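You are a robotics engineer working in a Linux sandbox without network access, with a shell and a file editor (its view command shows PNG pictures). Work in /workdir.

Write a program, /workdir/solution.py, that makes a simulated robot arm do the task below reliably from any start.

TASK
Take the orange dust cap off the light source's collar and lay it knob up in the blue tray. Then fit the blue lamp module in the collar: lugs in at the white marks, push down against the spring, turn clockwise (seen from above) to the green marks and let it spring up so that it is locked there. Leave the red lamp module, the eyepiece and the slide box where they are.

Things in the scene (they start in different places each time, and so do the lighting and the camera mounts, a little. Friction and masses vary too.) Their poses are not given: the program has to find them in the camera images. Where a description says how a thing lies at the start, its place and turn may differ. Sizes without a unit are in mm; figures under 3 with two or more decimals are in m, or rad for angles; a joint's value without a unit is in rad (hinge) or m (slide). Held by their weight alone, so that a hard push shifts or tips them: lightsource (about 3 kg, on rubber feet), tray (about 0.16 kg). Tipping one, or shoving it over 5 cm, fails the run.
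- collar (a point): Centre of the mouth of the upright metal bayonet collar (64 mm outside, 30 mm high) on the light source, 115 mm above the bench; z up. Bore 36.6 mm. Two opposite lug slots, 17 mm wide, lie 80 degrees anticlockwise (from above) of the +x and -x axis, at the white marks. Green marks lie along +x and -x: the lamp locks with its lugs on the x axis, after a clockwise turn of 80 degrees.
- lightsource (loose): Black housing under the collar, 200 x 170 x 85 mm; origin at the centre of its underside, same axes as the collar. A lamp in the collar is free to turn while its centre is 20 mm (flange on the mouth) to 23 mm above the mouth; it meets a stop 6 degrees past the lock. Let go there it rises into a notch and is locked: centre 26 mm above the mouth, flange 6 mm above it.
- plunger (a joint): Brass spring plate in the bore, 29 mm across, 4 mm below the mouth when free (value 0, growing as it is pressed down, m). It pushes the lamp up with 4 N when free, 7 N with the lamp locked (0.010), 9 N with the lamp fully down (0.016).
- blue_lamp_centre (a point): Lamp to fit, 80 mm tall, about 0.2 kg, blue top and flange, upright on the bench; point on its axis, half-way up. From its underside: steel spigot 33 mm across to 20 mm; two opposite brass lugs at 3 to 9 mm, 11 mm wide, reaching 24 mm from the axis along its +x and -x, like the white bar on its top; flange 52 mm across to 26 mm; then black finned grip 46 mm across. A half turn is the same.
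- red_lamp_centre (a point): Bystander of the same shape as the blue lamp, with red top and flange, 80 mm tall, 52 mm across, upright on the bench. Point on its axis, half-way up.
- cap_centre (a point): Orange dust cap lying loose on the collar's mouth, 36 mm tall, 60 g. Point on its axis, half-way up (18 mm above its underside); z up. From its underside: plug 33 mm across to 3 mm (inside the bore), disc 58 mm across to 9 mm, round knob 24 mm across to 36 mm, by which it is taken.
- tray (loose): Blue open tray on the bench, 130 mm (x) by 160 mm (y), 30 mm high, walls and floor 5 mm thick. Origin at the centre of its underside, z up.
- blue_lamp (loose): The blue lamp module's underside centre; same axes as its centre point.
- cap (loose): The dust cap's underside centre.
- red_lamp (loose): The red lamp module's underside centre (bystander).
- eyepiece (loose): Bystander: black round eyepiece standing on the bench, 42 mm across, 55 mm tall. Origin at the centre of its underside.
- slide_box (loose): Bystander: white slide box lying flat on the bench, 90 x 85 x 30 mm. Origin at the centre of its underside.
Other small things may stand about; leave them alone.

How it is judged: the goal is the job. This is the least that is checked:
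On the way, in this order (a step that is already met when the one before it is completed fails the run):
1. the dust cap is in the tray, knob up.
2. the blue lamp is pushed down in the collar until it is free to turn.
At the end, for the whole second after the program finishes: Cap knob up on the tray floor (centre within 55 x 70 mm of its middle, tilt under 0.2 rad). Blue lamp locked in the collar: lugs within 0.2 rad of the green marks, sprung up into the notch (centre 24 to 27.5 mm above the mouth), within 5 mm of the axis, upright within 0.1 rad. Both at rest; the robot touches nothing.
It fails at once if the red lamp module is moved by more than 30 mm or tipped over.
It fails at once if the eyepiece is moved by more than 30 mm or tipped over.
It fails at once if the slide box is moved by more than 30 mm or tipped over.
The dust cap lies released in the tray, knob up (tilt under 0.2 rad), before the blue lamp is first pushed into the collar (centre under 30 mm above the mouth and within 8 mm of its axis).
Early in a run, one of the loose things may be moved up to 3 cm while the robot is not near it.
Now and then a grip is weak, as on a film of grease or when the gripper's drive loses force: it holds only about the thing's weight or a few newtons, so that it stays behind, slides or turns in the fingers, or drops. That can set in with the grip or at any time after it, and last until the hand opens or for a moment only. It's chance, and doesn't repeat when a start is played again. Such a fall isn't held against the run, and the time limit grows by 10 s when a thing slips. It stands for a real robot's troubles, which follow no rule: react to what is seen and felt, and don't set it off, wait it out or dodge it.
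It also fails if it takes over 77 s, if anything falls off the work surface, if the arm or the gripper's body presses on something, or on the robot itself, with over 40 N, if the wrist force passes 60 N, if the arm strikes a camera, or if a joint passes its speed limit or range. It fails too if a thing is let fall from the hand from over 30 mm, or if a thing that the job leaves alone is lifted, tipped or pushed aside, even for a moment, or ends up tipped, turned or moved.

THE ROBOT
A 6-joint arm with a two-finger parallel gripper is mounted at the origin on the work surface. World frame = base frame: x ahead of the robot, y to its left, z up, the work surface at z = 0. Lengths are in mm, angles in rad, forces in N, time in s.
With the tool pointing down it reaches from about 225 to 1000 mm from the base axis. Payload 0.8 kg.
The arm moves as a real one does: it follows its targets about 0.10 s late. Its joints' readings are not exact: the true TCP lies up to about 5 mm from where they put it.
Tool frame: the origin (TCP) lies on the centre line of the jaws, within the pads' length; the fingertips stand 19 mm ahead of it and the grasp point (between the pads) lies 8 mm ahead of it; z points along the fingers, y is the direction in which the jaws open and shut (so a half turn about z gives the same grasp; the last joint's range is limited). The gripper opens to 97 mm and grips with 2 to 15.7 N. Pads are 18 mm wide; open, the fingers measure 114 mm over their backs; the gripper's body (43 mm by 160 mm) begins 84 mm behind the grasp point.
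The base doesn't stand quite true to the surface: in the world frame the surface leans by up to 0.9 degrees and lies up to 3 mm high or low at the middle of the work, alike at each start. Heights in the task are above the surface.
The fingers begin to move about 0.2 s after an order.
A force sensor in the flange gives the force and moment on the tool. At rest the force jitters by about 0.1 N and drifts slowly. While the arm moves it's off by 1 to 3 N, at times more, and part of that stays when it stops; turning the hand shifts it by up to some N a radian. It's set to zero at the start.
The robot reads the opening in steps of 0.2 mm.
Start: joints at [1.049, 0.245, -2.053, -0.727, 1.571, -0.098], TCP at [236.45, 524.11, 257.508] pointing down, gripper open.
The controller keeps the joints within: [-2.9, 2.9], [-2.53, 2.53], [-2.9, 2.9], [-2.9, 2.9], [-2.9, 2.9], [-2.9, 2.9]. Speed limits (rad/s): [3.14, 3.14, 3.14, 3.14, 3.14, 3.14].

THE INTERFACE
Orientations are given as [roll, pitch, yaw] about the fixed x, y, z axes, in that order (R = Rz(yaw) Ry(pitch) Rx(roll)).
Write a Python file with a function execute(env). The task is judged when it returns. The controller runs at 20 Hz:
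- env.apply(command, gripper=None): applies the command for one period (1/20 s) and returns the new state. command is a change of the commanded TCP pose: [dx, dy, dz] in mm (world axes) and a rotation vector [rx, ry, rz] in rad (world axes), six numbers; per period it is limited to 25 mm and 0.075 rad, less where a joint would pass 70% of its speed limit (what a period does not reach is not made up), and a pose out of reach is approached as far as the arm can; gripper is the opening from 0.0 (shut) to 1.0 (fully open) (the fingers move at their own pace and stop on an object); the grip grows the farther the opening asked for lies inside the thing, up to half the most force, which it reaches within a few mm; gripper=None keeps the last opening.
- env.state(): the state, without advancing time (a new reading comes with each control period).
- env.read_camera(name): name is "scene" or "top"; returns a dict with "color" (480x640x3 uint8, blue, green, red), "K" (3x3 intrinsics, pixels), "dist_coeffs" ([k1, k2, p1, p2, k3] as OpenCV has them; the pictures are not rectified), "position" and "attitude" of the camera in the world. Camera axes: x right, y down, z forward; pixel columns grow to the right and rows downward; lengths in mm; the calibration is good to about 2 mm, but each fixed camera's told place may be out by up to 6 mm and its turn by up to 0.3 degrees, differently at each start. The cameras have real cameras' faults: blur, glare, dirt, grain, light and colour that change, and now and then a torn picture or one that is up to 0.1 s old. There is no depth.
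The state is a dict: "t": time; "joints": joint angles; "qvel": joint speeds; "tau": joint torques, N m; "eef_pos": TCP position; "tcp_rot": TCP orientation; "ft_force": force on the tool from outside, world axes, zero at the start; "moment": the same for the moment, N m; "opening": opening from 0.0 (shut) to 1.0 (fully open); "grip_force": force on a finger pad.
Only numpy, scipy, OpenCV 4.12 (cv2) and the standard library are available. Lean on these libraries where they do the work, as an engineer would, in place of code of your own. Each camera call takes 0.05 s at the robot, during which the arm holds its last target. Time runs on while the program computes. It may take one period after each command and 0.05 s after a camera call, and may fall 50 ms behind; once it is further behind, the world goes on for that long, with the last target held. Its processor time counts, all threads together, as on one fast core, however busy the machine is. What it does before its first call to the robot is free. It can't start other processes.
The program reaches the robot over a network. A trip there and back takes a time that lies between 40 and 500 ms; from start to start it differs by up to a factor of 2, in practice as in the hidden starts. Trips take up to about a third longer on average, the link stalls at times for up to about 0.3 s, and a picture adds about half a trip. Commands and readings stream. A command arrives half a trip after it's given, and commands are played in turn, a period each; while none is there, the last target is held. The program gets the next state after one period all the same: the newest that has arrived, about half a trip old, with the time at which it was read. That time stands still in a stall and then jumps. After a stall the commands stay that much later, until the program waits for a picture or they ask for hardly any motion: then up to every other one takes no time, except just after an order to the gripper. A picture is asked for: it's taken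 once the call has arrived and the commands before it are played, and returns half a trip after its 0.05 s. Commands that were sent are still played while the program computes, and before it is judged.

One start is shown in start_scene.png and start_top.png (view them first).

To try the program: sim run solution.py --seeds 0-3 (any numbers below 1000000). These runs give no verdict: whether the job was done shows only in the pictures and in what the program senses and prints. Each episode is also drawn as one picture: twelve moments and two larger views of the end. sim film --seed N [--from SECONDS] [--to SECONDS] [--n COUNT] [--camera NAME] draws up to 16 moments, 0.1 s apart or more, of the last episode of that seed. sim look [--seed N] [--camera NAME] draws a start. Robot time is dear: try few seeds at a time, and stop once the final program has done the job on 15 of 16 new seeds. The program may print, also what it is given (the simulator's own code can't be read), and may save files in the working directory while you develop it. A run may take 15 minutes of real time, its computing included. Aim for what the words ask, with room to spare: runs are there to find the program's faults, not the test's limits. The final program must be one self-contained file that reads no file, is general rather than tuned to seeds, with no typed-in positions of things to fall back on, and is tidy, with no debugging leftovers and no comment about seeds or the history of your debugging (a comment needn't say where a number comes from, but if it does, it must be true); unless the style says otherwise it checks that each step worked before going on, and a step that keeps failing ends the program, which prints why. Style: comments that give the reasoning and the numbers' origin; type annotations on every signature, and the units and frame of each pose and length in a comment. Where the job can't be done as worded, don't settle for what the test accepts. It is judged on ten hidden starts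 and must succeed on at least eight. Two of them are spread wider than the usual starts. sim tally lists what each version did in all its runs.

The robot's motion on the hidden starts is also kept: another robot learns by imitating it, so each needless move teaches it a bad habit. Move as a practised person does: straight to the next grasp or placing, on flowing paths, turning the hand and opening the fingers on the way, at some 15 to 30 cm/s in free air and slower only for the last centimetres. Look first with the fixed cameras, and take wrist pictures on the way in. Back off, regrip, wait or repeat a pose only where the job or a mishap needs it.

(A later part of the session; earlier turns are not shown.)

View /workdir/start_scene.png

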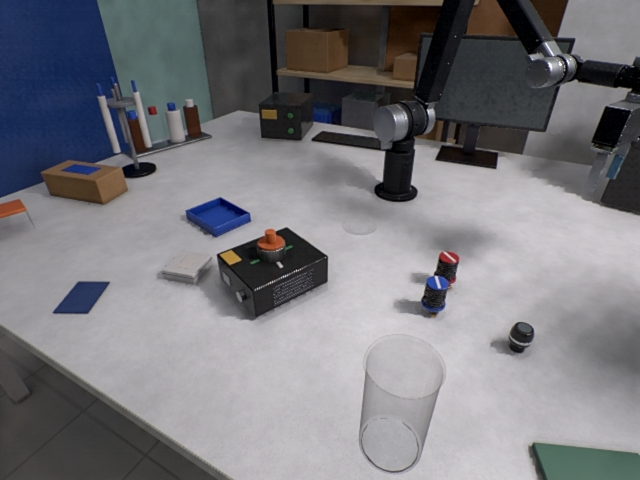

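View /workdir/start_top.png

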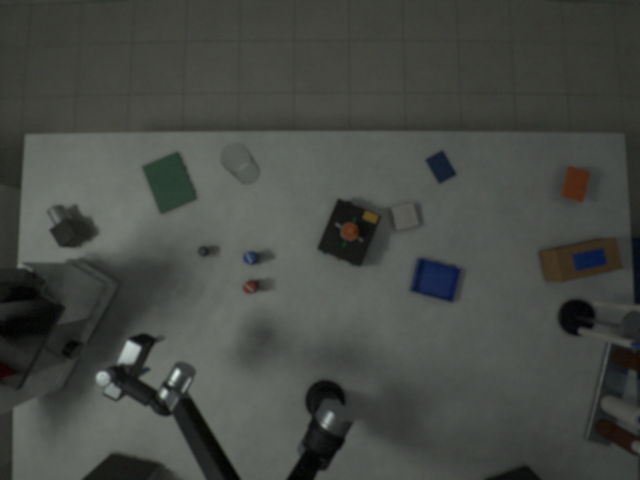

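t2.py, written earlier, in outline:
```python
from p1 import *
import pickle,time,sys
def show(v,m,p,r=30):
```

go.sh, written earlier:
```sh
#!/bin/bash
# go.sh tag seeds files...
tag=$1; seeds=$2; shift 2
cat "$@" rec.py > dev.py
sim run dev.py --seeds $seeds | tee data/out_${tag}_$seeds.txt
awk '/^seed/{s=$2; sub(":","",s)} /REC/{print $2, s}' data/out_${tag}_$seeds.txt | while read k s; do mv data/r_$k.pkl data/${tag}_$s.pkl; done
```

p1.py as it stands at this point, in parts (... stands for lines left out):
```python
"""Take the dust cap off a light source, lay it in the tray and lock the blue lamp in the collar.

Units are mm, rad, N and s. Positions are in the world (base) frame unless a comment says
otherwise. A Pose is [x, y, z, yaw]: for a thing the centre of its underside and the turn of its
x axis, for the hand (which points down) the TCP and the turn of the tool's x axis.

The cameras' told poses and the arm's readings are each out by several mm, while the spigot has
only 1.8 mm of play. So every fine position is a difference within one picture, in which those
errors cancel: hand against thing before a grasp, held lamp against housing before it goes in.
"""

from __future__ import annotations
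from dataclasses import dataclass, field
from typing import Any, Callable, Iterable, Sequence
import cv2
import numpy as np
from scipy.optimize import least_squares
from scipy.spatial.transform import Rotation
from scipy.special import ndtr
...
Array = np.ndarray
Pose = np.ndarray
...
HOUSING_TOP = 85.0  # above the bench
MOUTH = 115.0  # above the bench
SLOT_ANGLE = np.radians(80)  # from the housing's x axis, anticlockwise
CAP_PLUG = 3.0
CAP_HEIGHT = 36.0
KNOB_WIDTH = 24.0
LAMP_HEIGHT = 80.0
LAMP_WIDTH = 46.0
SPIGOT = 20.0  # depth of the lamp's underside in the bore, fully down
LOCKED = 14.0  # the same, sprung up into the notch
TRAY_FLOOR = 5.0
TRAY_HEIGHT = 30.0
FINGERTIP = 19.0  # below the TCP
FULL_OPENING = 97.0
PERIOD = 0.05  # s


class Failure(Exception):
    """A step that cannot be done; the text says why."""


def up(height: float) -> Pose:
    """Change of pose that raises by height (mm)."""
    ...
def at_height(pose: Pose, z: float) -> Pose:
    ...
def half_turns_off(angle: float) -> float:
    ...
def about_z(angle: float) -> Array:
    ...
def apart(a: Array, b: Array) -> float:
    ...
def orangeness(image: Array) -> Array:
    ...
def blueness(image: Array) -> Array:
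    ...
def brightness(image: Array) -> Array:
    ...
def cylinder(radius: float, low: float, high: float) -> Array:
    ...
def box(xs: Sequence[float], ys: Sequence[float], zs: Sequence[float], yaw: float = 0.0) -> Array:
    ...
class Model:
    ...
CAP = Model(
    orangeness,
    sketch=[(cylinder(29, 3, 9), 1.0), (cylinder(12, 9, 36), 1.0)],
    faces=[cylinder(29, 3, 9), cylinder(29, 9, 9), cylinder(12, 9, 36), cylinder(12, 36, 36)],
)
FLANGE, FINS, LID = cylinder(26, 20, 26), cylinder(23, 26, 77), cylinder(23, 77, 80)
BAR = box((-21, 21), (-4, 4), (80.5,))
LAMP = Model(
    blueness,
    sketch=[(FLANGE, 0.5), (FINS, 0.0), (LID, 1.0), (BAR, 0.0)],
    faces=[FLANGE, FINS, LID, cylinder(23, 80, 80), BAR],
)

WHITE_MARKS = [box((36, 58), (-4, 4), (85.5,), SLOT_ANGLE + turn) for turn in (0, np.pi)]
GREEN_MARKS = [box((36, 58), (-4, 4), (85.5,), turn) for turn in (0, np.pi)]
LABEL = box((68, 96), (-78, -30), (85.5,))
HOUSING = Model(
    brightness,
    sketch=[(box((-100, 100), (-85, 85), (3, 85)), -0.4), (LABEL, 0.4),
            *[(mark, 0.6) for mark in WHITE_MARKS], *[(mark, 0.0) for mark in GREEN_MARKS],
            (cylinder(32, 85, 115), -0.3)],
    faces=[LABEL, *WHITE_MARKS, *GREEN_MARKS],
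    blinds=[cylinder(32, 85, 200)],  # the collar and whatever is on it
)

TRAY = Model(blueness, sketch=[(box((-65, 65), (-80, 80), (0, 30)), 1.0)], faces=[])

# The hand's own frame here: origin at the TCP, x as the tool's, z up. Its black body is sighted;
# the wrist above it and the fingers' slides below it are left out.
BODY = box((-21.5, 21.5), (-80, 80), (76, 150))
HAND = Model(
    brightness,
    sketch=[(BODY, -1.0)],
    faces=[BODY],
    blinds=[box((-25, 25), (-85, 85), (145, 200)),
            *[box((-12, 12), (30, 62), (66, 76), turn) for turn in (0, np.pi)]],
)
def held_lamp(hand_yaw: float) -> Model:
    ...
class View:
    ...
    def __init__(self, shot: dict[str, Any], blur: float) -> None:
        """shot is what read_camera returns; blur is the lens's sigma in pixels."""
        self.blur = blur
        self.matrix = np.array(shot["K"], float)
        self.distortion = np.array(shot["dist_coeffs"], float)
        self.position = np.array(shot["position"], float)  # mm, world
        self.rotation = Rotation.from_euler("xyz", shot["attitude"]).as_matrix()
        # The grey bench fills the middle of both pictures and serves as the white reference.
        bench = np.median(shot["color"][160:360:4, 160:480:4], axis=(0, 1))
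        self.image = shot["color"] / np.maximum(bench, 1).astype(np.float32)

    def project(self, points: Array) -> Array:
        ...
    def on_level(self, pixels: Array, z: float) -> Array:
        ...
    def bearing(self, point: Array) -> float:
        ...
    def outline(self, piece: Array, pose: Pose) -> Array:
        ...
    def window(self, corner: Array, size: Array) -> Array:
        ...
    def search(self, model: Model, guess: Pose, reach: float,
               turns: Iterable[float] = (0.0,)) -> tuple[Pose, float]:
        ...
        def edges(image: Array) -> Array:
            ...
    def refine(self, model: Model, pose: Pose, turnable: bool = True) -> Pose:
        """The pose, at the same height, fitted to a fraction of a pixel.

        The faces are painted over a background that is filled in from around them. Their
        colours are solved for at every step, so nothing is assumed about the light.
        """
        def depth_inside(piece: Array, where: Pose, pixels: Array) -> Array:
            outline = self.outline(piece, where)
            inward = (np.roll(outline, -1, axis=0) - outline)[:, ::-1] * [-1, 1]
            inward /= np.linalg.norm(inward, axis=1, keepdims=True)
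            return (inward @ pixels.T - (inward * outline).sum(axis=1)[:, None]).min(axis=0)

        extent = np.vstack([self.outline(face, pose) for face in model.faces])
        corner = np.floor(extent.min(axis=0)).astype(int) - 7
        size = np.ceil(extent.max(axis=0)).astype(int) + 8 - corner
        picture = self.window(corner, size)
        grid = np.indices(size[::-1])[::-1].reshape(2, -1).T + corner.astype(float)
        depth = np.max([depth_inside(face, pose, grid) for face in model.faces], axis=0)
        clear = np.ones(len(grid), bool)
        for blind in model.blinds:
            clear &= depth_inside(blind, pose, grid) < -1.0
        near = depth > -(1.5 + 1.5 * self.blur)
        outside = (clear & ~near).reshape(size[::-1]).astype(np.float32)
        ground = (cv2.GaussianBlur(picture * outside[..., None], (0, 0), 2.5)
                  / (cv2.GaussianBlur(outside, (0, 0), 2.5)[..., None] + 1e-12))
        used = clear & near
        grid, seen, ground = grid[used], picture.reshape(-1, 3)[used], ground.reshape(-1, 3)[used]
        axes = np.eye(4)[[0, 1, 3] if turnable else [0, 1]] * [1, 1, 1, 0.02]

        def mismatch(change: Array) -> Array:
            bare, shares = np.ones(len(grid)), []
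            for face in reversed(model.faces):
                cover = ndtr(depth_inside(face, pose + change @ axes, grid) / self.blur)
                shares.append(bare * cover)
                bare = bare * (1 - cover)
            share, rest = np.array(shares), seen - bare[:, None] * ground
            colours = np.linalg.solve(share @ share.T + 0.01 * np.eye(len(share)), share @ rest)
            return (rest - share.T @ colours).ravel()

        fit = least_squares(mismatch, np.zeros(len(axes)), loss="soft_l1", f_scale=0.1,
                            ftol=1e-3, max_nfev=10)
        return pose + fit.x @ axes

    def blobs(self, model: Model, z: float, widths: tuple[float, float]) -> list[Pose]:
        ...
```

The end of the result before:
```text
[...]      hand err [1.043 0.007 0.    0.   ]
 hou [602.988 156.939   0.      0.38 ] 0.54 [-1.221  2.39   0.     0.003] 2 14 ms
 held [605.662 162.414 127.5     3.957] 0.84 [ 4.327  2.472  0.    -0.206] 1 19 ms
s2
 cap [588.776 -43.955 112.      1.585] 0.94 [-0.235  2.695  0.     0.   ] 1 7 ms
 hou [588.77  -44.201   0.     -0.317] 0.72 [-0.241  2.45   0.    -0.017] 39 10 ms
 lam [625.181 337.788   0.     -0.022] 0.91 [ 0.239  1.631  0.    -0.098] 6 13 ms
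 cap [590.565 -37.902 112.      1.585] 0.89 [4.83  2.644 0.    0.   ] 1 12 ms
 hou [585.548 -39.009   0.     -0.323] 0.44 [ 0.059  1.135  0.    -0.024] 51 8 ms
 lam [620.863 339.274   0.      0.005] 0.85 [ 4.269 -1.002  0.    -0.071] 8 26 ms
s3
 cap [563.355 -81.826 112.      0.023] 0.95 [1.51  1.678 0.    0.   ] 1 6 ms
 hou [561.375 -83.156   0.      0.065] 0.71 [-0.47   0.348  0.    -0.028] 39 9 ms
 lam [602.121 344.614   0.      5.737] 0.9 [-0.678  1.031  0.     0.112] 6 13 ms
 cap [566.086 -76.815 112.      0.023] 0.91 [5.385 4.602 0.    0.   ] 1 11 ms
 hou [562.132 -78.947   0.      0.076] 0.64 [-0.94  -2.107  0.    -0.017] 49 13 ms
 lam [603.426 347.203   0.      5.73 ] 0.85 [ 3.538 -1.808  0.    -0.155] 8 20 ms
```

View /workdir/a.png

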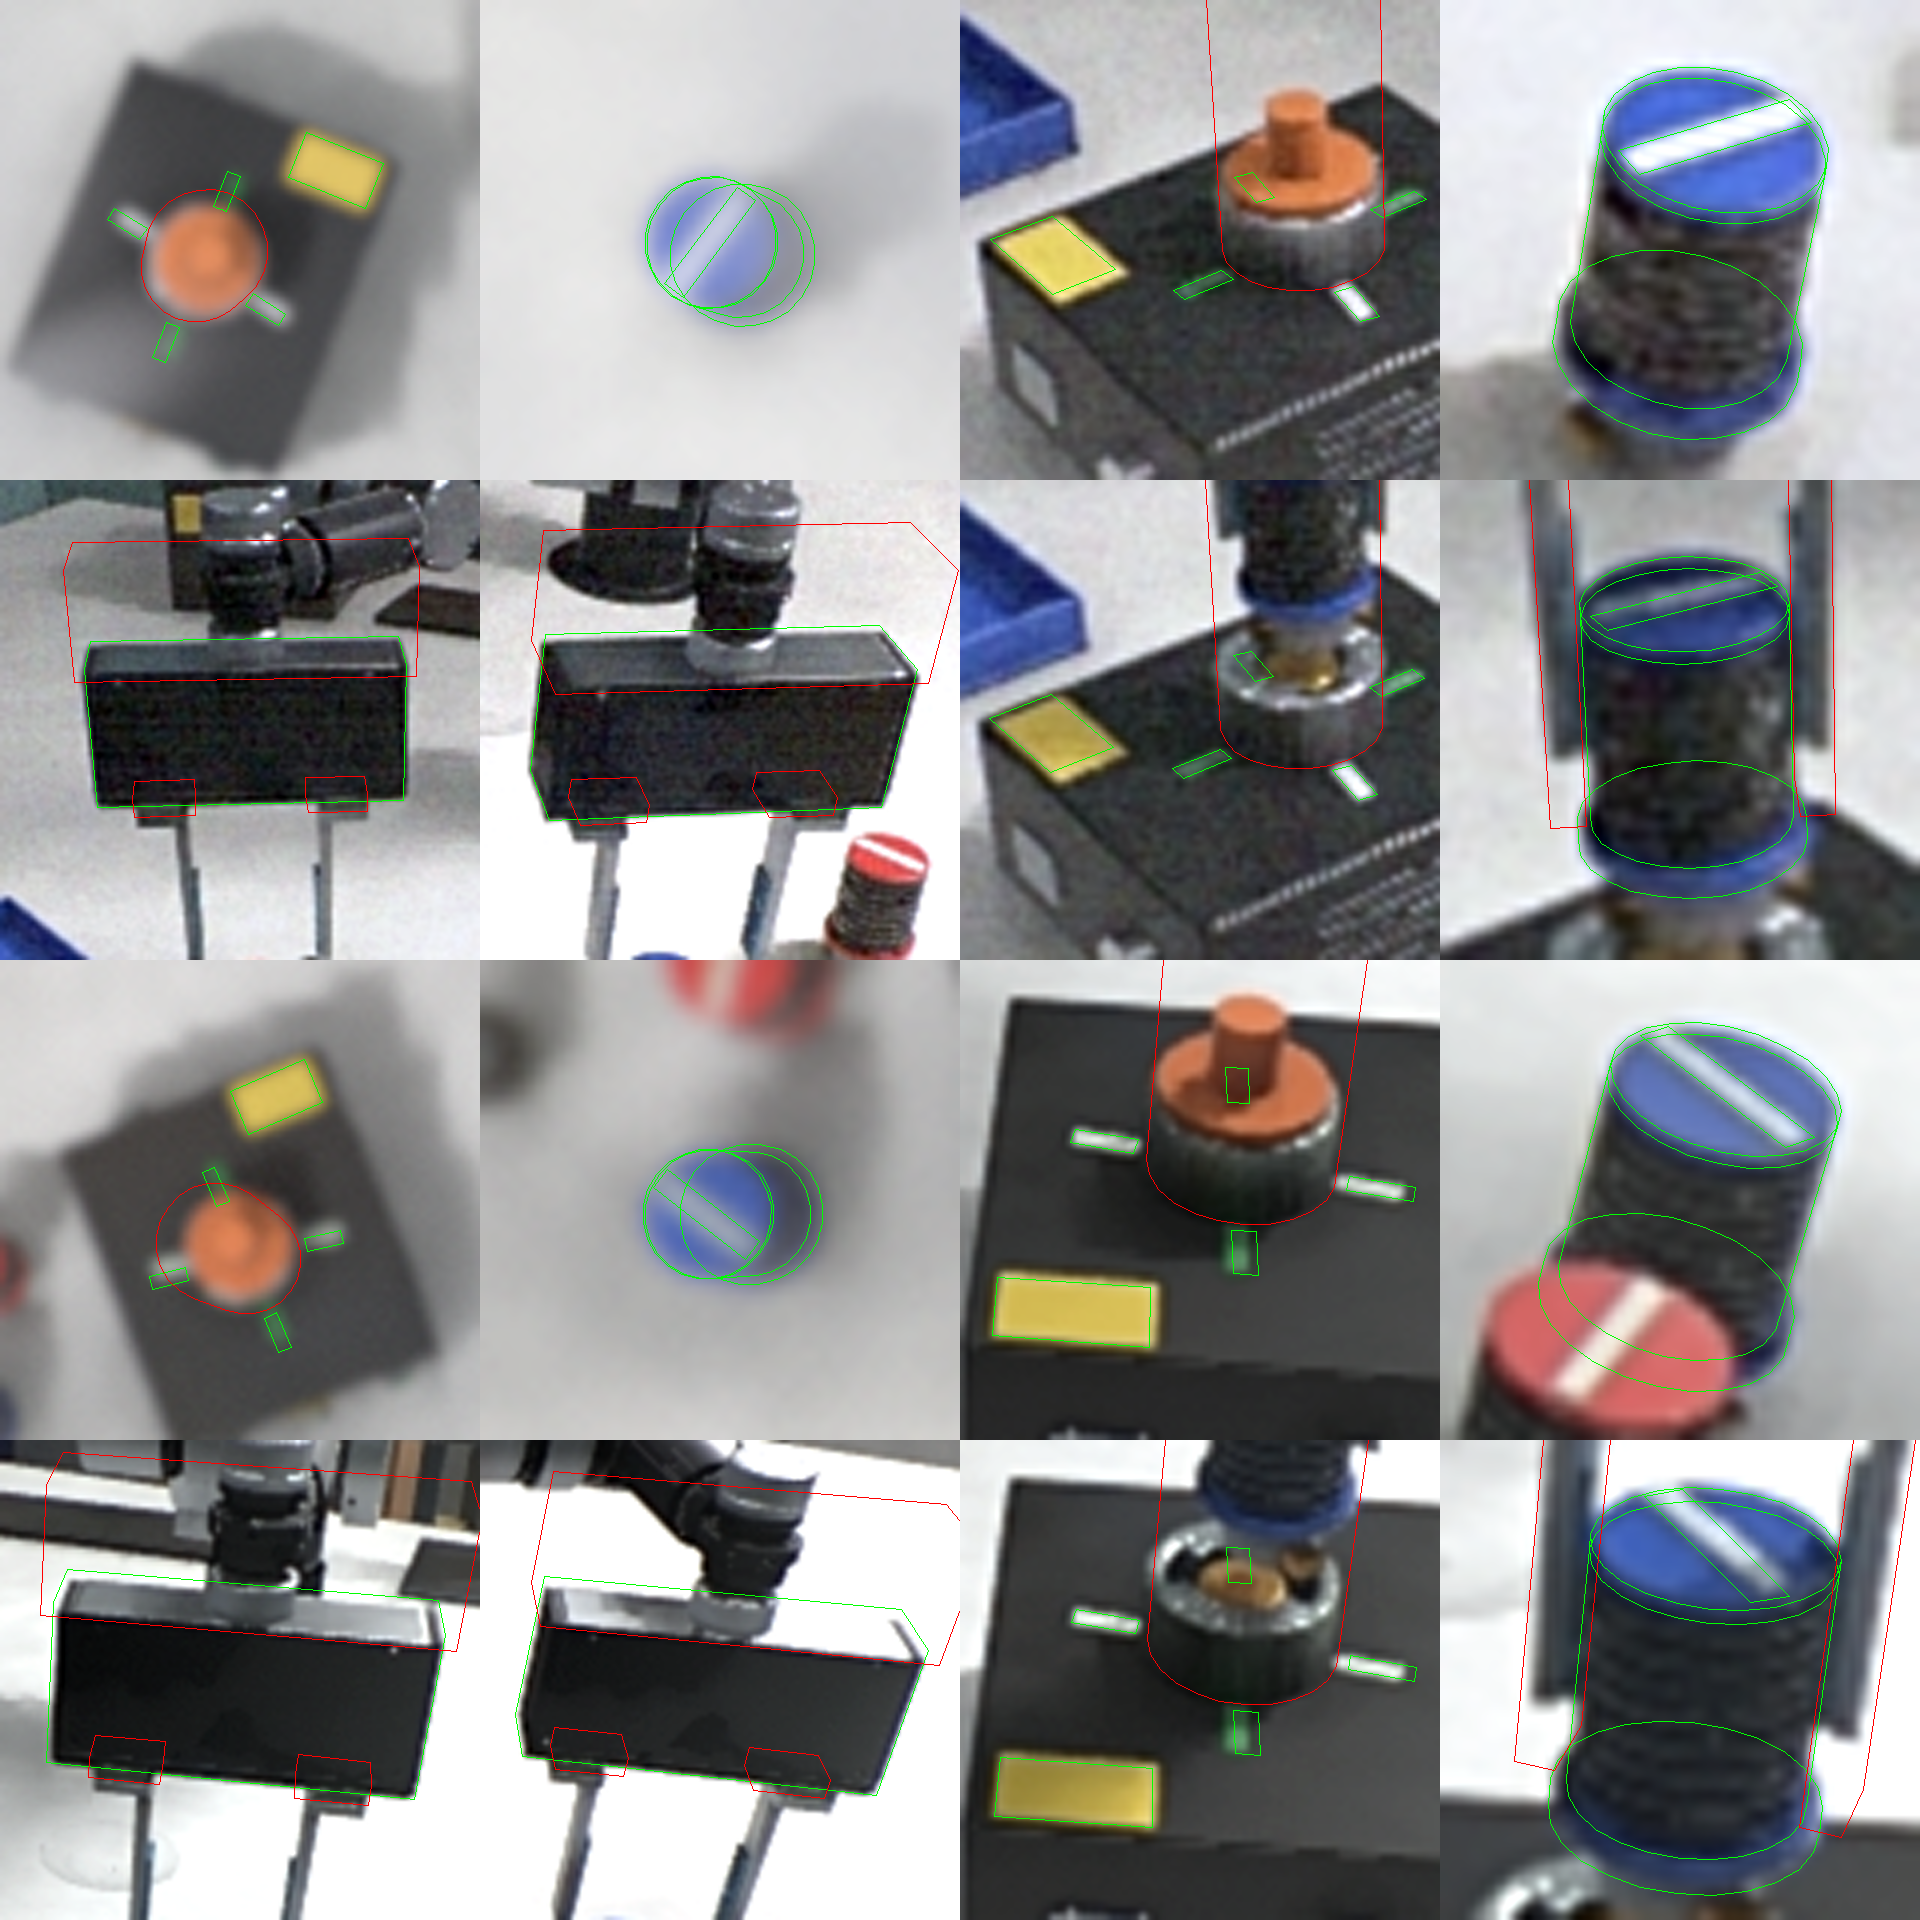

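```bash
cd /workdir; cat > t3.py <<'E'
from p1 import *
import pickle
np.set_printoptions(precision=3,suppress=True,linewidth=200)
def dep(v,piece,p,px):
    o=v.outline(piece,p);n=(np.roll(o,-1,0)-o)[:,::-1]*[-1,1];n/=np.linalg.norm(n,axis=1,keepdims=True)
    return (n@px.T-(n*o).sum(1)[:,None]).min(0)
rows=[]
for f in ['s0','s1','s2','s3']:
    I=pickle.load(open(f'data/{f}.pkl','rb'))['im']
    S,T=View(I[0][1],.6),View(I[1][1],1.2)
    c=max((T.search(CAP,b-up(9),15) for b in T.blobs(CAP,121,(45,110))),key=lambda m:m[1])[0]
    l=max((T.search(LAMP,b-up(80),15,np.arange(0,np.pi,.26)) for b in T.blobs(LAMP,80,(30,90))),key=lambda m:m[1])[0]
    for v in (T,S):
        h=v.refine(HOUSING,v.search(HOUSING,at_height(c,0),20,np.radians(np.arange(-180,180,8)))[0])
        px=np.indices((480,640))[::-1].reshape(2,-1).T.astype(float);px=px[np.abs(px-v.project(h[:3])).max(1)<90]
        top=box((-100,100),(-85,85),(85,))
        m=(dep(v,top,h,px)>(2.5 if v is T else 1))&(dep(v,cylinder(32,85,150),h,px)<-1);px=px[m]
        Y=(v.image@[.114,.587,.299])[px[:,1].astype(int),px[:,0].astype(int)]
        def faces(x): return [box((x[3]-x[5],x[3]+x[5]),(x[4]-x[6],x[4]+x[6]),(85.5,))]+[box((x[7]-x[8],x[7]+x[8]),(-x[9],x[9]),(85.5,),a) for a in (0,np.pi,SLOT_ANGLE,SLOT_ANGLE+np.pi)]
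        x0=np.array([0,0,0,80,-55,15,25,46,10,4,v.blur]);k=np.max([dep(v,q,h,px) for q in faces(x0)],0)>-4;px,Y=px[k],Y[k]
        own=np.argmax([dep(v,q,h,px) for q in faces(x0)],0)
        def r(x):
            A=np.array([ndtr(dep(v,q,h+[x[0],x[1],0,x[2]*.01],px)/x[10]) for q in faces(x)]+[own==i for i in range(5)]).T
            return Y-A@np.linalg.lstsq(A,Y,rcond=1e-3)[0]
        x=least_squares(r,x0).x;print(f,h+[x[0],x[1],0,x[2]*.01],x[3:])
    p=S.refine(LAMP,S.search(LAMP,l,25,np.arange(-1.5,1.5,.26))[0]);c=S.project(p[:3]+[0,0,50])[0].astype(int)-24
    w=I[0][1]['color'][c[1]:c[1]+48,c[0]:c[0]+48];y=cv2.cvtColor(w,cv2.COLOR_BGR2YCrCb)
    rows.append(np.vstack([w,y[...,[0]*3],cv2.normalize(y[...,[2]*3].copy(),None,0,255,cv2.NORM_MINMAX)]))
cv2.imwrite('a.png',cv2.resize(np.hstack(rows),None,fx=9,fy=9,interpolation=cv2.INTER_NEAREST))
E
OMP_NUM_THREADS=1 python3 t3.py
```

View /workdir/a.png

```text
s0 [595.282 -71.431   0.     -0.394] [ 80.032 -49.716  16.539  26.31   45.147  10.931   4.994   1.209]
s0 [580.002 -79.614   0.     -0.382] [ 81.515 -47.656  16.063  26.443  47.144  10.919   4.04    0.524]
s1 [594.706 162.391   0.      0.356] [ 80.017 -48.968  16.327  25.986  47.074   8.583   4.648   1.244]
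s1 [603.759 154.597   0.      0.372] [ 81.316 -50.344  15.534  25.094  44.863  11.253   4.123   0.493]
s2 [588.385 -45.743   0.     -0.328] [ 80.314 -49.207  16.225  25.788  45.194  11.526   5.493   1.175]
s2 [585.842 -40.102   0.     -0.32 ] [ 80.184 -47.486  15.405  25.286  46.044  10.596   4.039   0.495]
s3 [562.161 -84.243   0.      0.067] [ 79.955 -49.282  15.991  26.14   47.006   9.539   4.927   1.231]
s3 [562.267 -79.382   0.      0.071] [ 82.018 -48.871  16.378  25.496  45.651  10.722   4.367   0.486]
```

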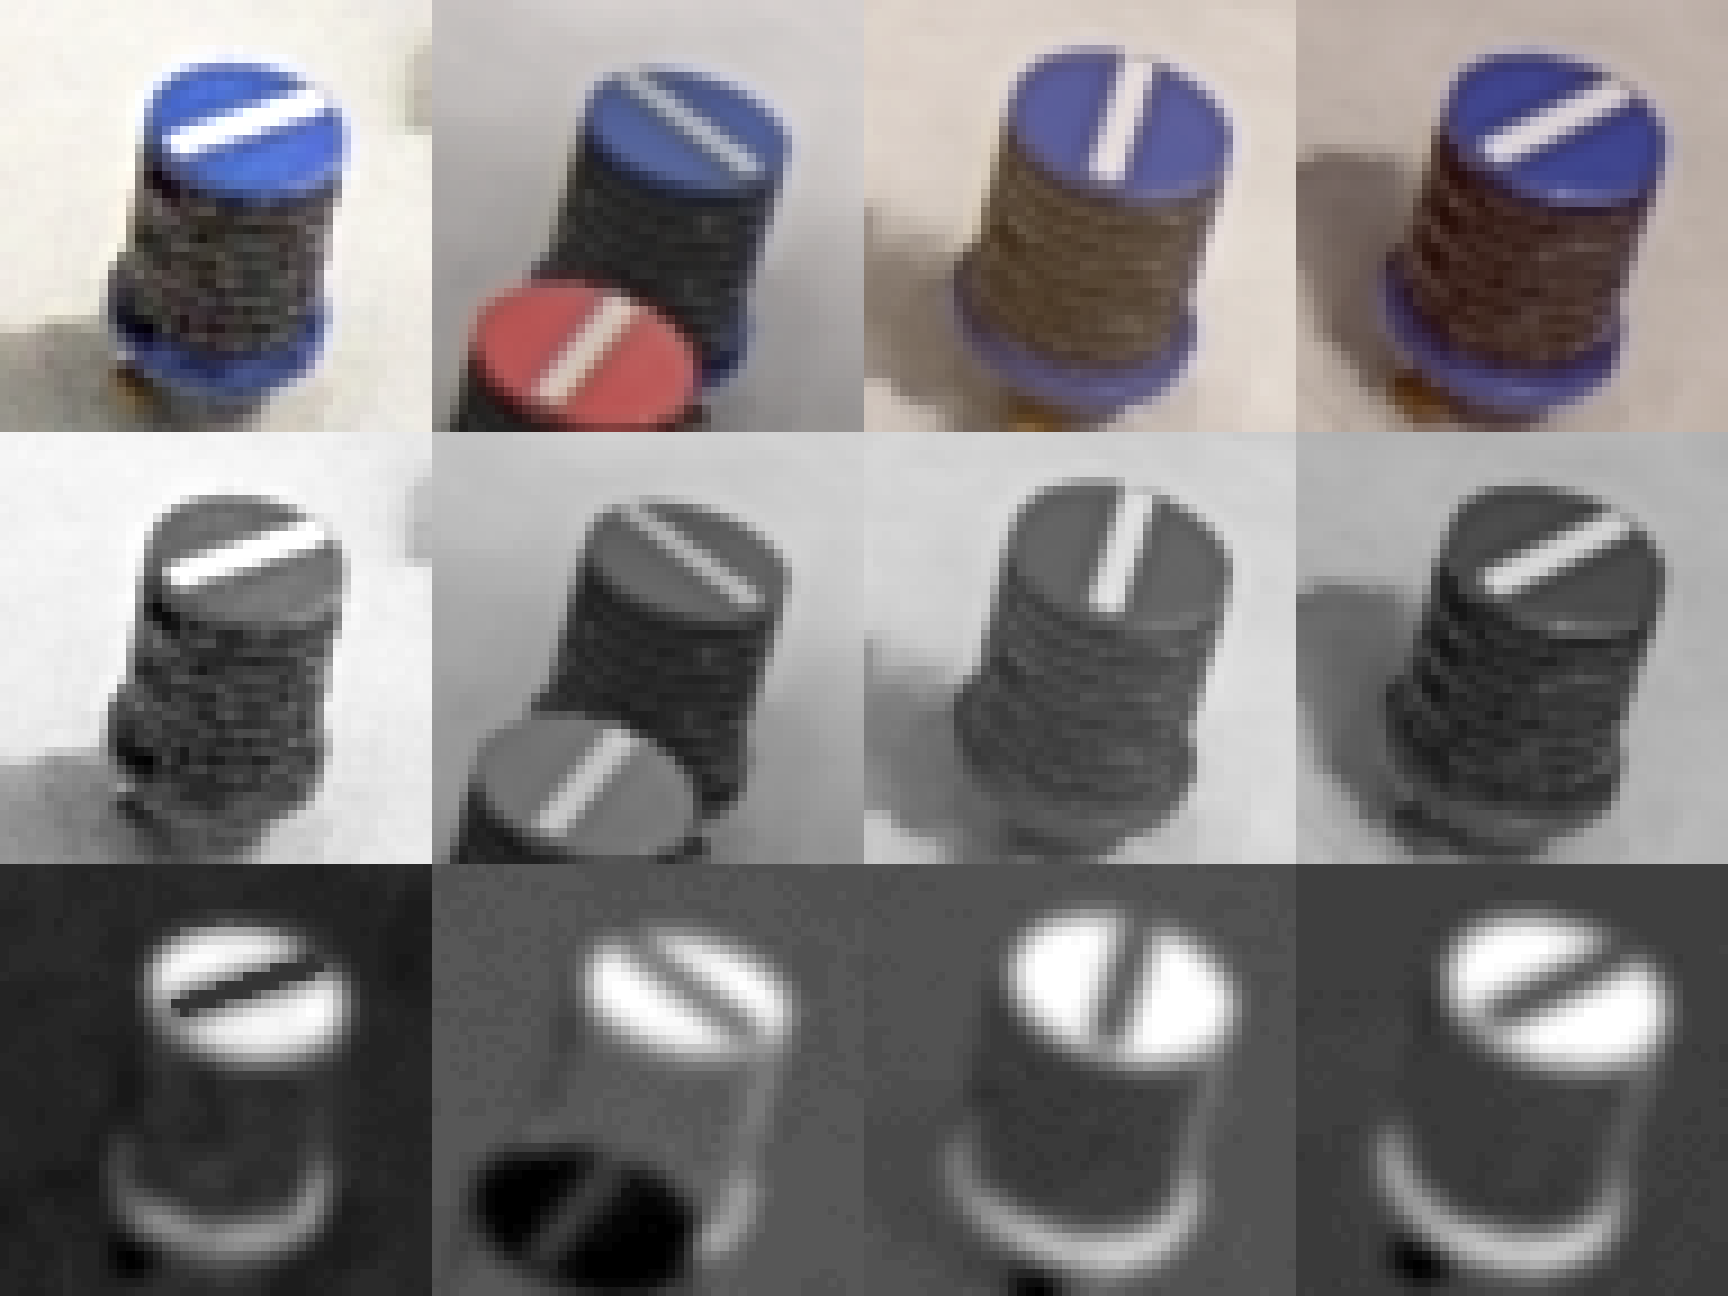

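```bash
cd /workdir; python3 - <<'E'
s=open('p1.py').read()
s=s.replace("box((36, 58)","box((36, 56)").replace("box((68, 96), (-78, -30)","box((65, 95), (-75, -25)")
s=s.replace("""                shares.append(bare * cover)
                bare = bare * (1 - cover)
""","""                shares.append(np.maximum(bare + cover - 1, 0))  # a shared edge counts once
                bare = bare - shares[-1]
""")
s=s.replace("picture = self.window(corner, size)\n","picture = self.window(corner, size) ** GAMMA\n")
s=s.replace("PERIOD = 0.05  # s\n","PERIOD = 0.05  # s\nimport os;GAMMA=float(os.environ.get('G',2))\n")
s=s.replace("(76, 150))","(76, 148))")
open('p1.py','w').write(s)
E
sed -i 's/,\.6)/,.5)/g' t2.py
for g in 1 2; do echo G=$g; G=$g OMP_NUM_THREADS=1 python3 t2.py | grep -v '^ hand' | cut -c1-52 > o$g; done; paste o1 o2
```

View /workdir/a.png

```text
G=1
G=2
e1_0	e1_0
 cap [596.922 -70.344 112.      1.562] 0.96 [-0.394 	 cap [596.05  -69.758 112.      1.562] 0.96 [-1.266 
 hou [594.83  -71.069   0.     -0.392] 0.73 [ 1.243 	 hou [595.039 -71.261   0.     -0.392] 0.73 [ 1.451 
 lam [609.135 227.879   0.      2.445] 0.93 [ 1.068 	 lam [609.065 228.125   0.      2.448] 0.93 [ 0.998 
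 cap [580.356 -79.326 112.      1.562] 0.85 [2.27  2	 cap [580.674 -79.561 112.      1.562] 0.85 [2.587 2
 hou [581.542 -78.164   0.     -0.367] 0.47 [-1.144 	 hou [581.465 -78.366   0.     -0.367] 0.47 [-1.222 
 lam [592.497 223.082   0.      2.494] 0.83 [ 1.771 	 lam [592.389 223.114   0.      2.506] 0.83 [ 1.664 
     hand err [-17.945 -10.426   0.      0.   ]	     hand err [-16.879 -10.078   0.      0.   ]
     hand err [-17.329  -9.649   0.      0.   ]	     hand err [-16.344  -9.35    0.      0.   ]
     hand err [-17.851  -9.517   0.      0.   ]	     hand err [-16.807  -9.152   0.      0.   ]
     hand err [-16.127  -8.64   -0.      0.   ]	     hand err [-15.072  -8.235  -0.      0.   ]
     hand err [-16.69  -12.072  -0.      0.   ]	     hand err [-15.266 -10.575  -0.      0.   ]
     hand err [-16.825 -11.028   0.      0.   ]	     hand err [-15.631  -9.672   0.      0.   ]
     hand err [-20.171  -3.963   0.      0.   ]	     hand err [-19.321  -3.943   0.      0.   ]
     hand err [-18.785  -3.729  -0.      0.   ]	     hand err [-17.954  -3.845  -0.      0.   ]
     hand err [-18.972  -3.852   0.      0.   ]	     hand err [-18.213  -3.943   0.      0.   ]
     hand err [-17.535  -9.839   0.      0.   ]	     hand err [-16.368  -9.004   0.      0.   ]
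     hand err [-18.744  -9.768  -0.      0.   ]	     hand err [-17.605  -9.201  -0.      0.   ]
 hou [581.455 -78.698   0.     -0.366] 0.56 [-0.087 	 hou [581.274 -79.053   0.     -0.366] 0.56 [-0.19  
 held [578.673 -77.546 127.5     2.548] 0.69 [ 2.031	 held [578.194 -77.462 127.5     2.609] 0.68 [ 1.631
e1_1	e1_1
 cap [593.682 164.93  112.      2.34 ] 0.95 [-1.703 	 cap [593.555 164.942 112.      2.34 ] 0.95 [-1.831 
 hou [593.15  162.477   0.      0.368] 0.74 [-2.235 	 hou [593.62  162.483   0.      0.366] 0.74 [-1.766 
 lam [499.422 340.124   0.      4.047] 0.94 [1.813 2	 lam [499.27  340.404   0.      4.052] 0.94 [1.661 2
 cap [606.282 155.012 112.      2.34 ] 0.81 [1.948 0	 cap [606.253 155.102 112.      2.34 ] 0.81 [1.918 0
 hou [604.497 154.246   0.      0.379] 0.55 [-1.96  	 hou [604.6   154.222   0.      0.381] 0.55 [-1.857 
 lam [505.015 330.998   0.      4.043] 0.85 [-0.109 	 lam [505.372 330.923   0.      4.062] 0.85 [0.249 0
     hand err [1.966 0.204 0.    0.   ]	     hand err [2.884 0.667 0.    0.   ]
     hand err [1.174 0.089 0.    0.   ]	     hand err [1.965 0.539 0.    0.   ]
     hand err [0.602 1.105 0.    0.   ]	     hand err [1.443 1.558 0.    0.   ]
     hand err [ 2.341 -0.9    0.     0.   ]	     hand err [ 3.263 -0.44   0.     0.   ]
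     hand err [ 3.467  2.77  -0.     0.   ]	     hand err [ 4.328  3.939 -0.     0.   ]
     hand err [ 2.814  3.05  -0.     0.   ]	     hand err [ 3.543  4.022 -0.     0.   ]
     hand err [-0.813 -0.653  0.     0.   ]	     hand err [ 0.078 -0.529  0.     0.   ]
     hand err [-2.061 -0.333  0.     0.   ]	     hand err [-1.266 -0.209  0.     0.   ]
     hand err [-2.319 -0.421 -0.     0.   ]	     hand err [-1.753 -0.28  -0.     0.   ]
     hand err [ 1.938  0.272 -0.     0.   ]	     hand err [ 2.601  0.675 -0.     0.   ]
     hand err [1.034 0.021 0.    0.   ]	     hand err [1.962 0.46  0.    0.   ]
 hou [604.378 154.359   0.      0.379] 0.55 [-0.119 	 hou [604.259 154.492   0.      0.379] 0.55 [-0.341 
 held [604.164 161.25  127.5     3.988] 0.83 [ 2.473	 held [603.83  161.148 127.5     3.98 ] 0.82 [ 2.035
s2	s2
 cap [590.359 -44.627 112.      1.585] 0.94 [1.348 2	 cap [590.216 -44.206 112.      1.585] 0.94 [1.205 2
 hou [588.77  -45.602   0.     -0.321] 0.75 [-0.241 	 hou [589.244 -46.922   0.     -0.307] 0.75 [ 0.233 
 lam [625.418 337.562   0.      0.05 ] 0.91 [ 0.475 	 lam [625.757 337.901   0.      0.055] 0.91 [ 0.814 
 cap [588.556 -39.24  112.      1.585] 0.88 [2.821 1	 cap [587.773 -39.808 112.      1.585] 0.88 [2.038 0
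 hou [586.153 -39.342   0.     -0.312] 0.48 [-0.509 	 hou [586.3   -39.001   0.     -0.314] 0.48 [-0.363 
 lam [619.854 339.282   0.      0.022] 0.85 [ 3.26  	 lam [619.771 339.344   0.      0.022] 0.85 [ 3.177 
s3	s3
 cap [564.648 -83.268 112.      0.023] 0.95 [2.802 0	 cap [564.287 -82.442 112.      0.023] 0.95 [2.441 1
 hou [562.078 -83.843   0.      0.068] 0.74 [ 0.233 	 hou [562.733 -84.656   0.      0.078] 0.74 [ 0.888 
 lam [602.392 344.044   0.      5.651] 0.9 [-0.407  	 lam [602.813 344.215   0.      5.639] 0.9 [0.014 0.
 cap [564.989 -77.563 112.      0.023] 0.9 [4.287 3.	 cap [564.774 -77.552 112.      0.023] 0.9 [4.073 3.
 hou [562.967 -79.396   0.      0.088] 0.65 [-1.32  	 hou [563.116 -79.84    0.      0.09 ] 0.65 [-1.171 
 lam [603.114 347.336   0.      5.728] 0.84 [ 3.226 	 lam [602.954 347.456   0.      5.727] 0.84 [ 3.065
```

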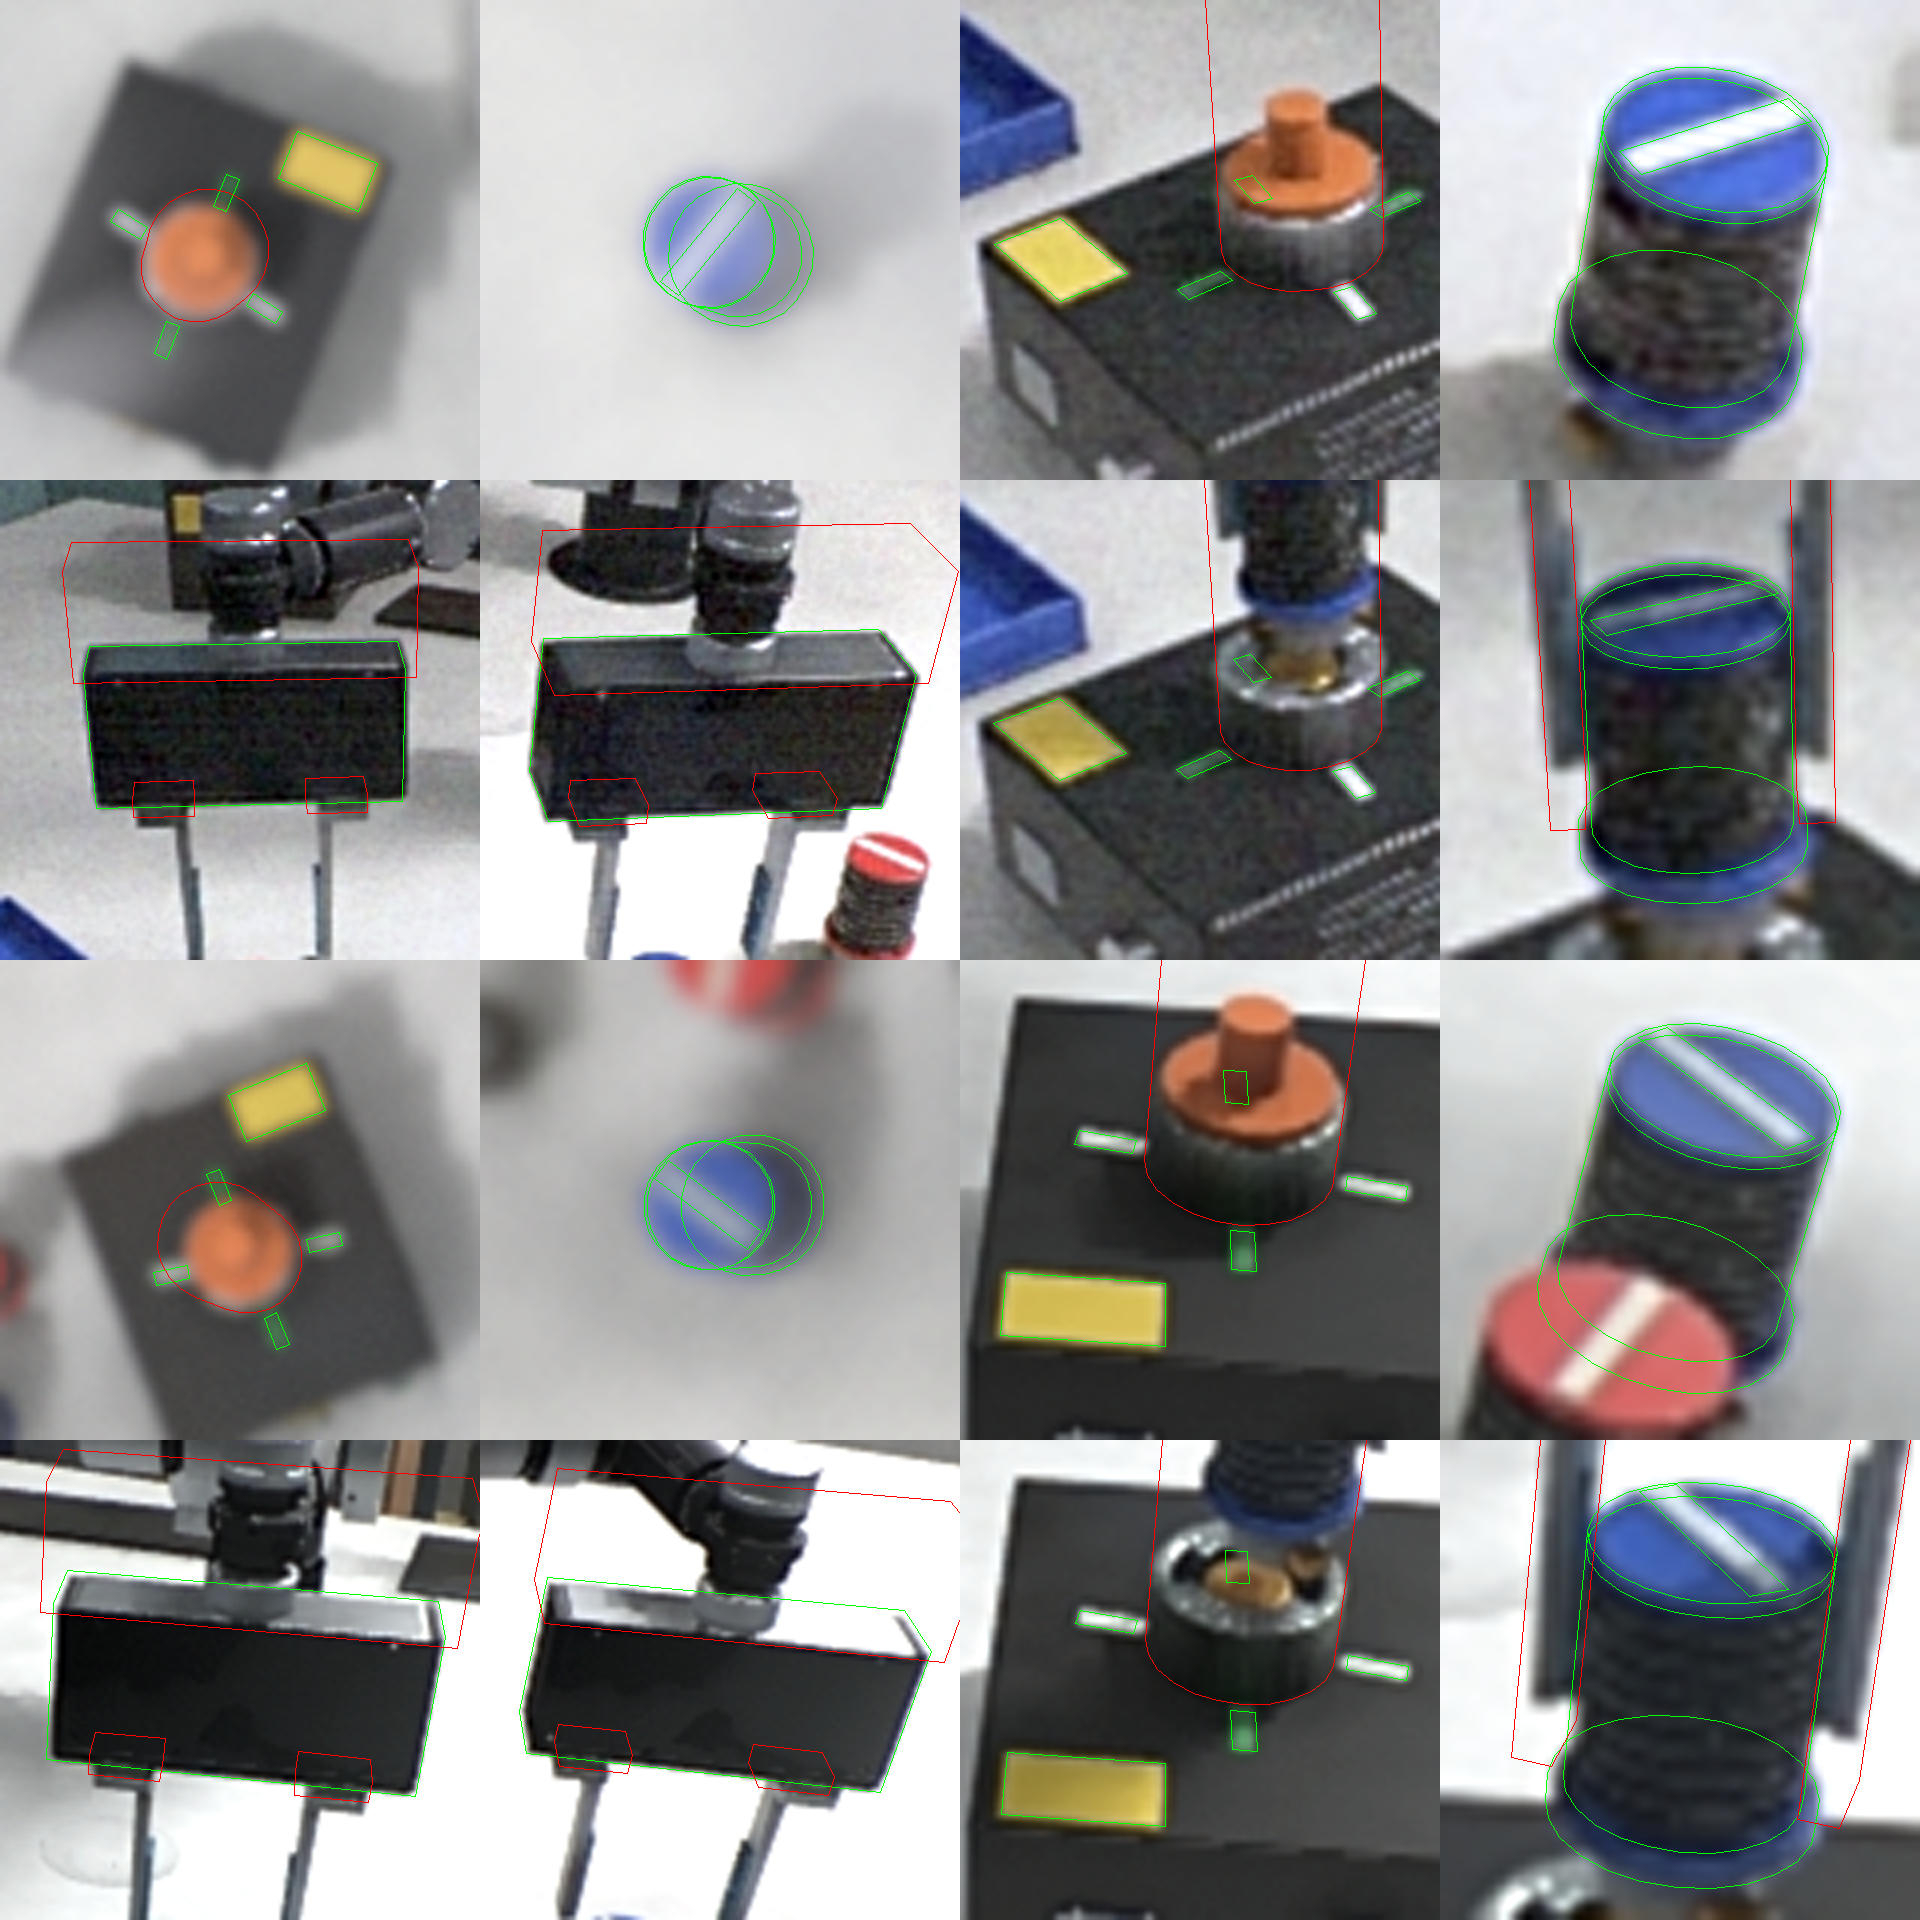

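```bash
cd /workdir; sed -n '1,/def pr/p' e1.py > e2.py; cat >> e2.py <<'E'
def execute(env):
    a=Arm(env); env.read_camera('scene')
    for x,y in [(330,450),(780,120),(770,-80),(340,0),(330,-380)]:
        a.move(([*a.p[:2],190,a.p[3]],300),([x,y,190,.4],350),([x,y,32,.4],250),g=.65);a.wait(5)
        f=a.s['ft_force'][2]
        for i in range(60):
            a.step(a.p-[0,0,.6,0])
            if a.s['ft_force'][2]-f>3:break
        print('T',*a.s['eef_pos'].round(1)-[0,0,19]);env.read_camera('scene')
E
./go.sh e2 0-2 vis.py e2.py >/dev/null; python3 - <<'E'
import numpy as np
T=np.array([l.split()[1:] for l in open('data/out_e2_0-2.txt') if l.split()[0]=='T'],float);print(T[:,2].reshape(-1,5))
for P in [*T.reshape(-1,5,3),T]:
    A=np.c_[np.ones(len(P)),P[:,0]-550,P[:,1]];c=np.linalg.lstsq(A,P[:,2])[0];print(c.round(4),(P[:,2]-A@c).round(1))
from t2 import *
for sd in range(2):
  for n,c,s,k in pickle.load(open(f'data/e2_{sd}.pkl','rb'))['im'][2:4]:
    v=View(c,.5);g=np.append(s['eef_pos'],s['tcp_rot'][2]);q=loc('hand',v,HAND,g,20,tn=False)
    show(v,Model(0,0,[box((-21.5,21.5),(-50,50),(76,80))]+[box((-9,9),(31.5,40),(-19,70),t) for t in(0,np.pi)]),q,48)
cv2.imwrite('a.png',np.hstack(ims))
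E
```

View /workdir/a.png

```text
[[10.3  2.9  1.9  8.   5.7]
 [10.4  2.9  1.9  8.1  5.8]
 [10.3  2.9  1.9  7.6  5.8]]
[ 5.1297 -0.0126  0.0055] [-0.1  0.  -0.   0.2 -0.1]
[ 5.1782 -0.0129  0.0055] [-0.1  0.  -0.   0.2 -0.1]
[ 5.0777 -0.0124  0.0054] [ 0.   0.  -0.  -0.1  0.1]
[ 5.1285 -0.0126  0.0055] [-0.1  0.  -0.   0.2 -0.1  0.   0.  -0.   0.3 -0.  -0.1  0.  -0.  -0.2
 -0. ]
hand [767.295 116.145  21.856   0.402] 0.49 [-1.295  0.747  0.     0.   ] 8 14 ms
hand [757.806 -87.     20.925   0.401] 0.28 [-0.178 -3.198  0.     0.   ] 2 12 ms
hand [778.968 121.765  21.858   0.401] 0.33 [ 0.692 -1.189  0.     0.   ] 2 8 ms
hand [770.411 -77.541  20.93    0.401] 0.55 [-0.695 -1.473  0.     0.   ] 1 8 ms
```

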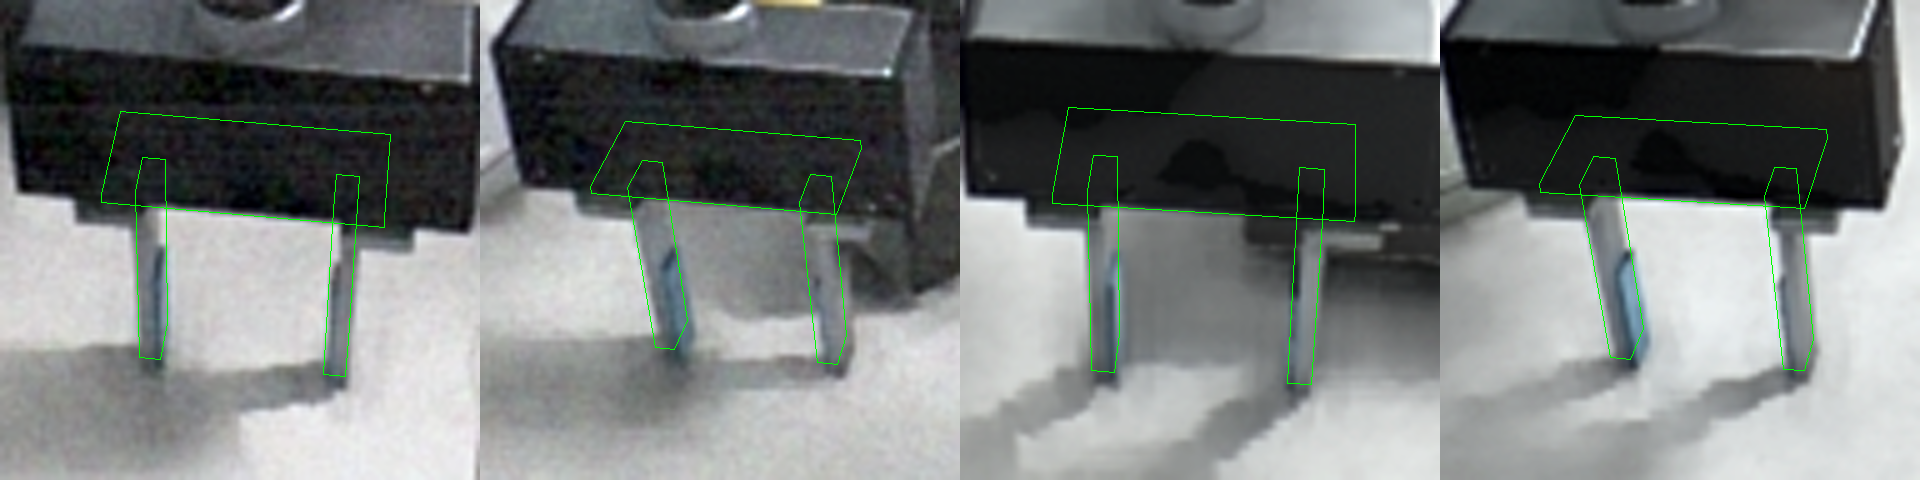

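```bash
cd /workdir; python3 - <<'E'
s=open('p1.py').read()
s=s.replace(" ** GAMMA","").replace("import os;GAMMA=float(os.environ.get('G',2))\n","""
# The bench in the arm's readings, alike at each start: a plane through five fingertip touches.
BENCH_ORIGIN = np.array([0.0, 0.0, 12.0])  # mm, base frame
BENCH_AXES = Rotation.from_rotvec([0.0055, 0.0126, 0.0]).as_matrix()  # columns, base frame
""")
s=s.replace("""Positions are in the world (base) frame unless a comment says
otherwise. A Pose is [x, y, z, yaw]: for a thing the centre of its underside and the turn of its
x axis, for the hand (which points down) the TCP and the turn of the tool's x axis.""",
"""Unless a comment says otherwise, positions are in the bench frame:
the base frame tipped and raised a little, so that the bench is at z = 0. A Pose is
[x, y, z, yaw] in that frame: for a thing the centre of its underside and the turn of its x axis,
for the hand (which points down) the TCP and the turn of the tool's x axis.""")
s=s.replace("""np.array(shot["position"], float)  # mm, world""","""(shot["position"] - BENCH_ORIGIN) @ BENCH_AXES  # mm, bench frame""")
s=s.replace("""self.rotation = Rotation""","""self.rotation = BENCH_AXES.T @ Rotation""")
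s=s.replace("world ","bench-frame ").replace("World ","Bench-frame ")
open('p1.py','w').write(s)
from t2 import *
F=Model(0,0,[box((-9,9),(31.5,39),(-19,55),t) for t in(0,np.pi)],[box((-20,20),(-60,60),(35,100))])
D=[]
for f,ks in (('e1_0',(2,14,16)),('e1_1',(2,14,16))):
  I=pickle.load(open(f'data/{f}.pkl','rb'))['im']
  for k in ks:
    v=View(I[k][1],.5);s=I[k+1][2];g=np.append((s['eef_pos']-BENCH_ORIGIN)@BENCH_AXES,s['tcp_rot'][2]);o=s['opening']*48.5
    F.faces=[box((-9,9),(o,o+8),(-19,55),t) for t in(0,np.pi)]
    q=v.refine(HAND,v.search(HAND,g,20)[0],False);u=about_z(v.bearing(q))
    r=q+np.append(u[:,0]*7,0)
    for i in range(2): r=v.refine(F,r,False)
    d=(r-q)[:3]@u;print(f,k,d, 'as height',d[0]*(v.position[2]-q[2]-76)/apart(v.position,q))
E
```

```text
e1_0 2 [13.875  0.355  0.   ] as height 6.15642619881795
e1_0 14 [11.359 -0.404  0.   ] as height 7.265944128294835
e1_0 16 [10.176  0.35   0.   ] as height 7.276098632915823
e1_1 2 [4.865 0.203 0.   ] as height 2.3329024320239737
e1_1 14 [ 9.506 -0.291  0.   ] as height 4.977445988948438
e1_1 16 [ 9.43  -0.677  0.   ] as height 5.558441895747127
```

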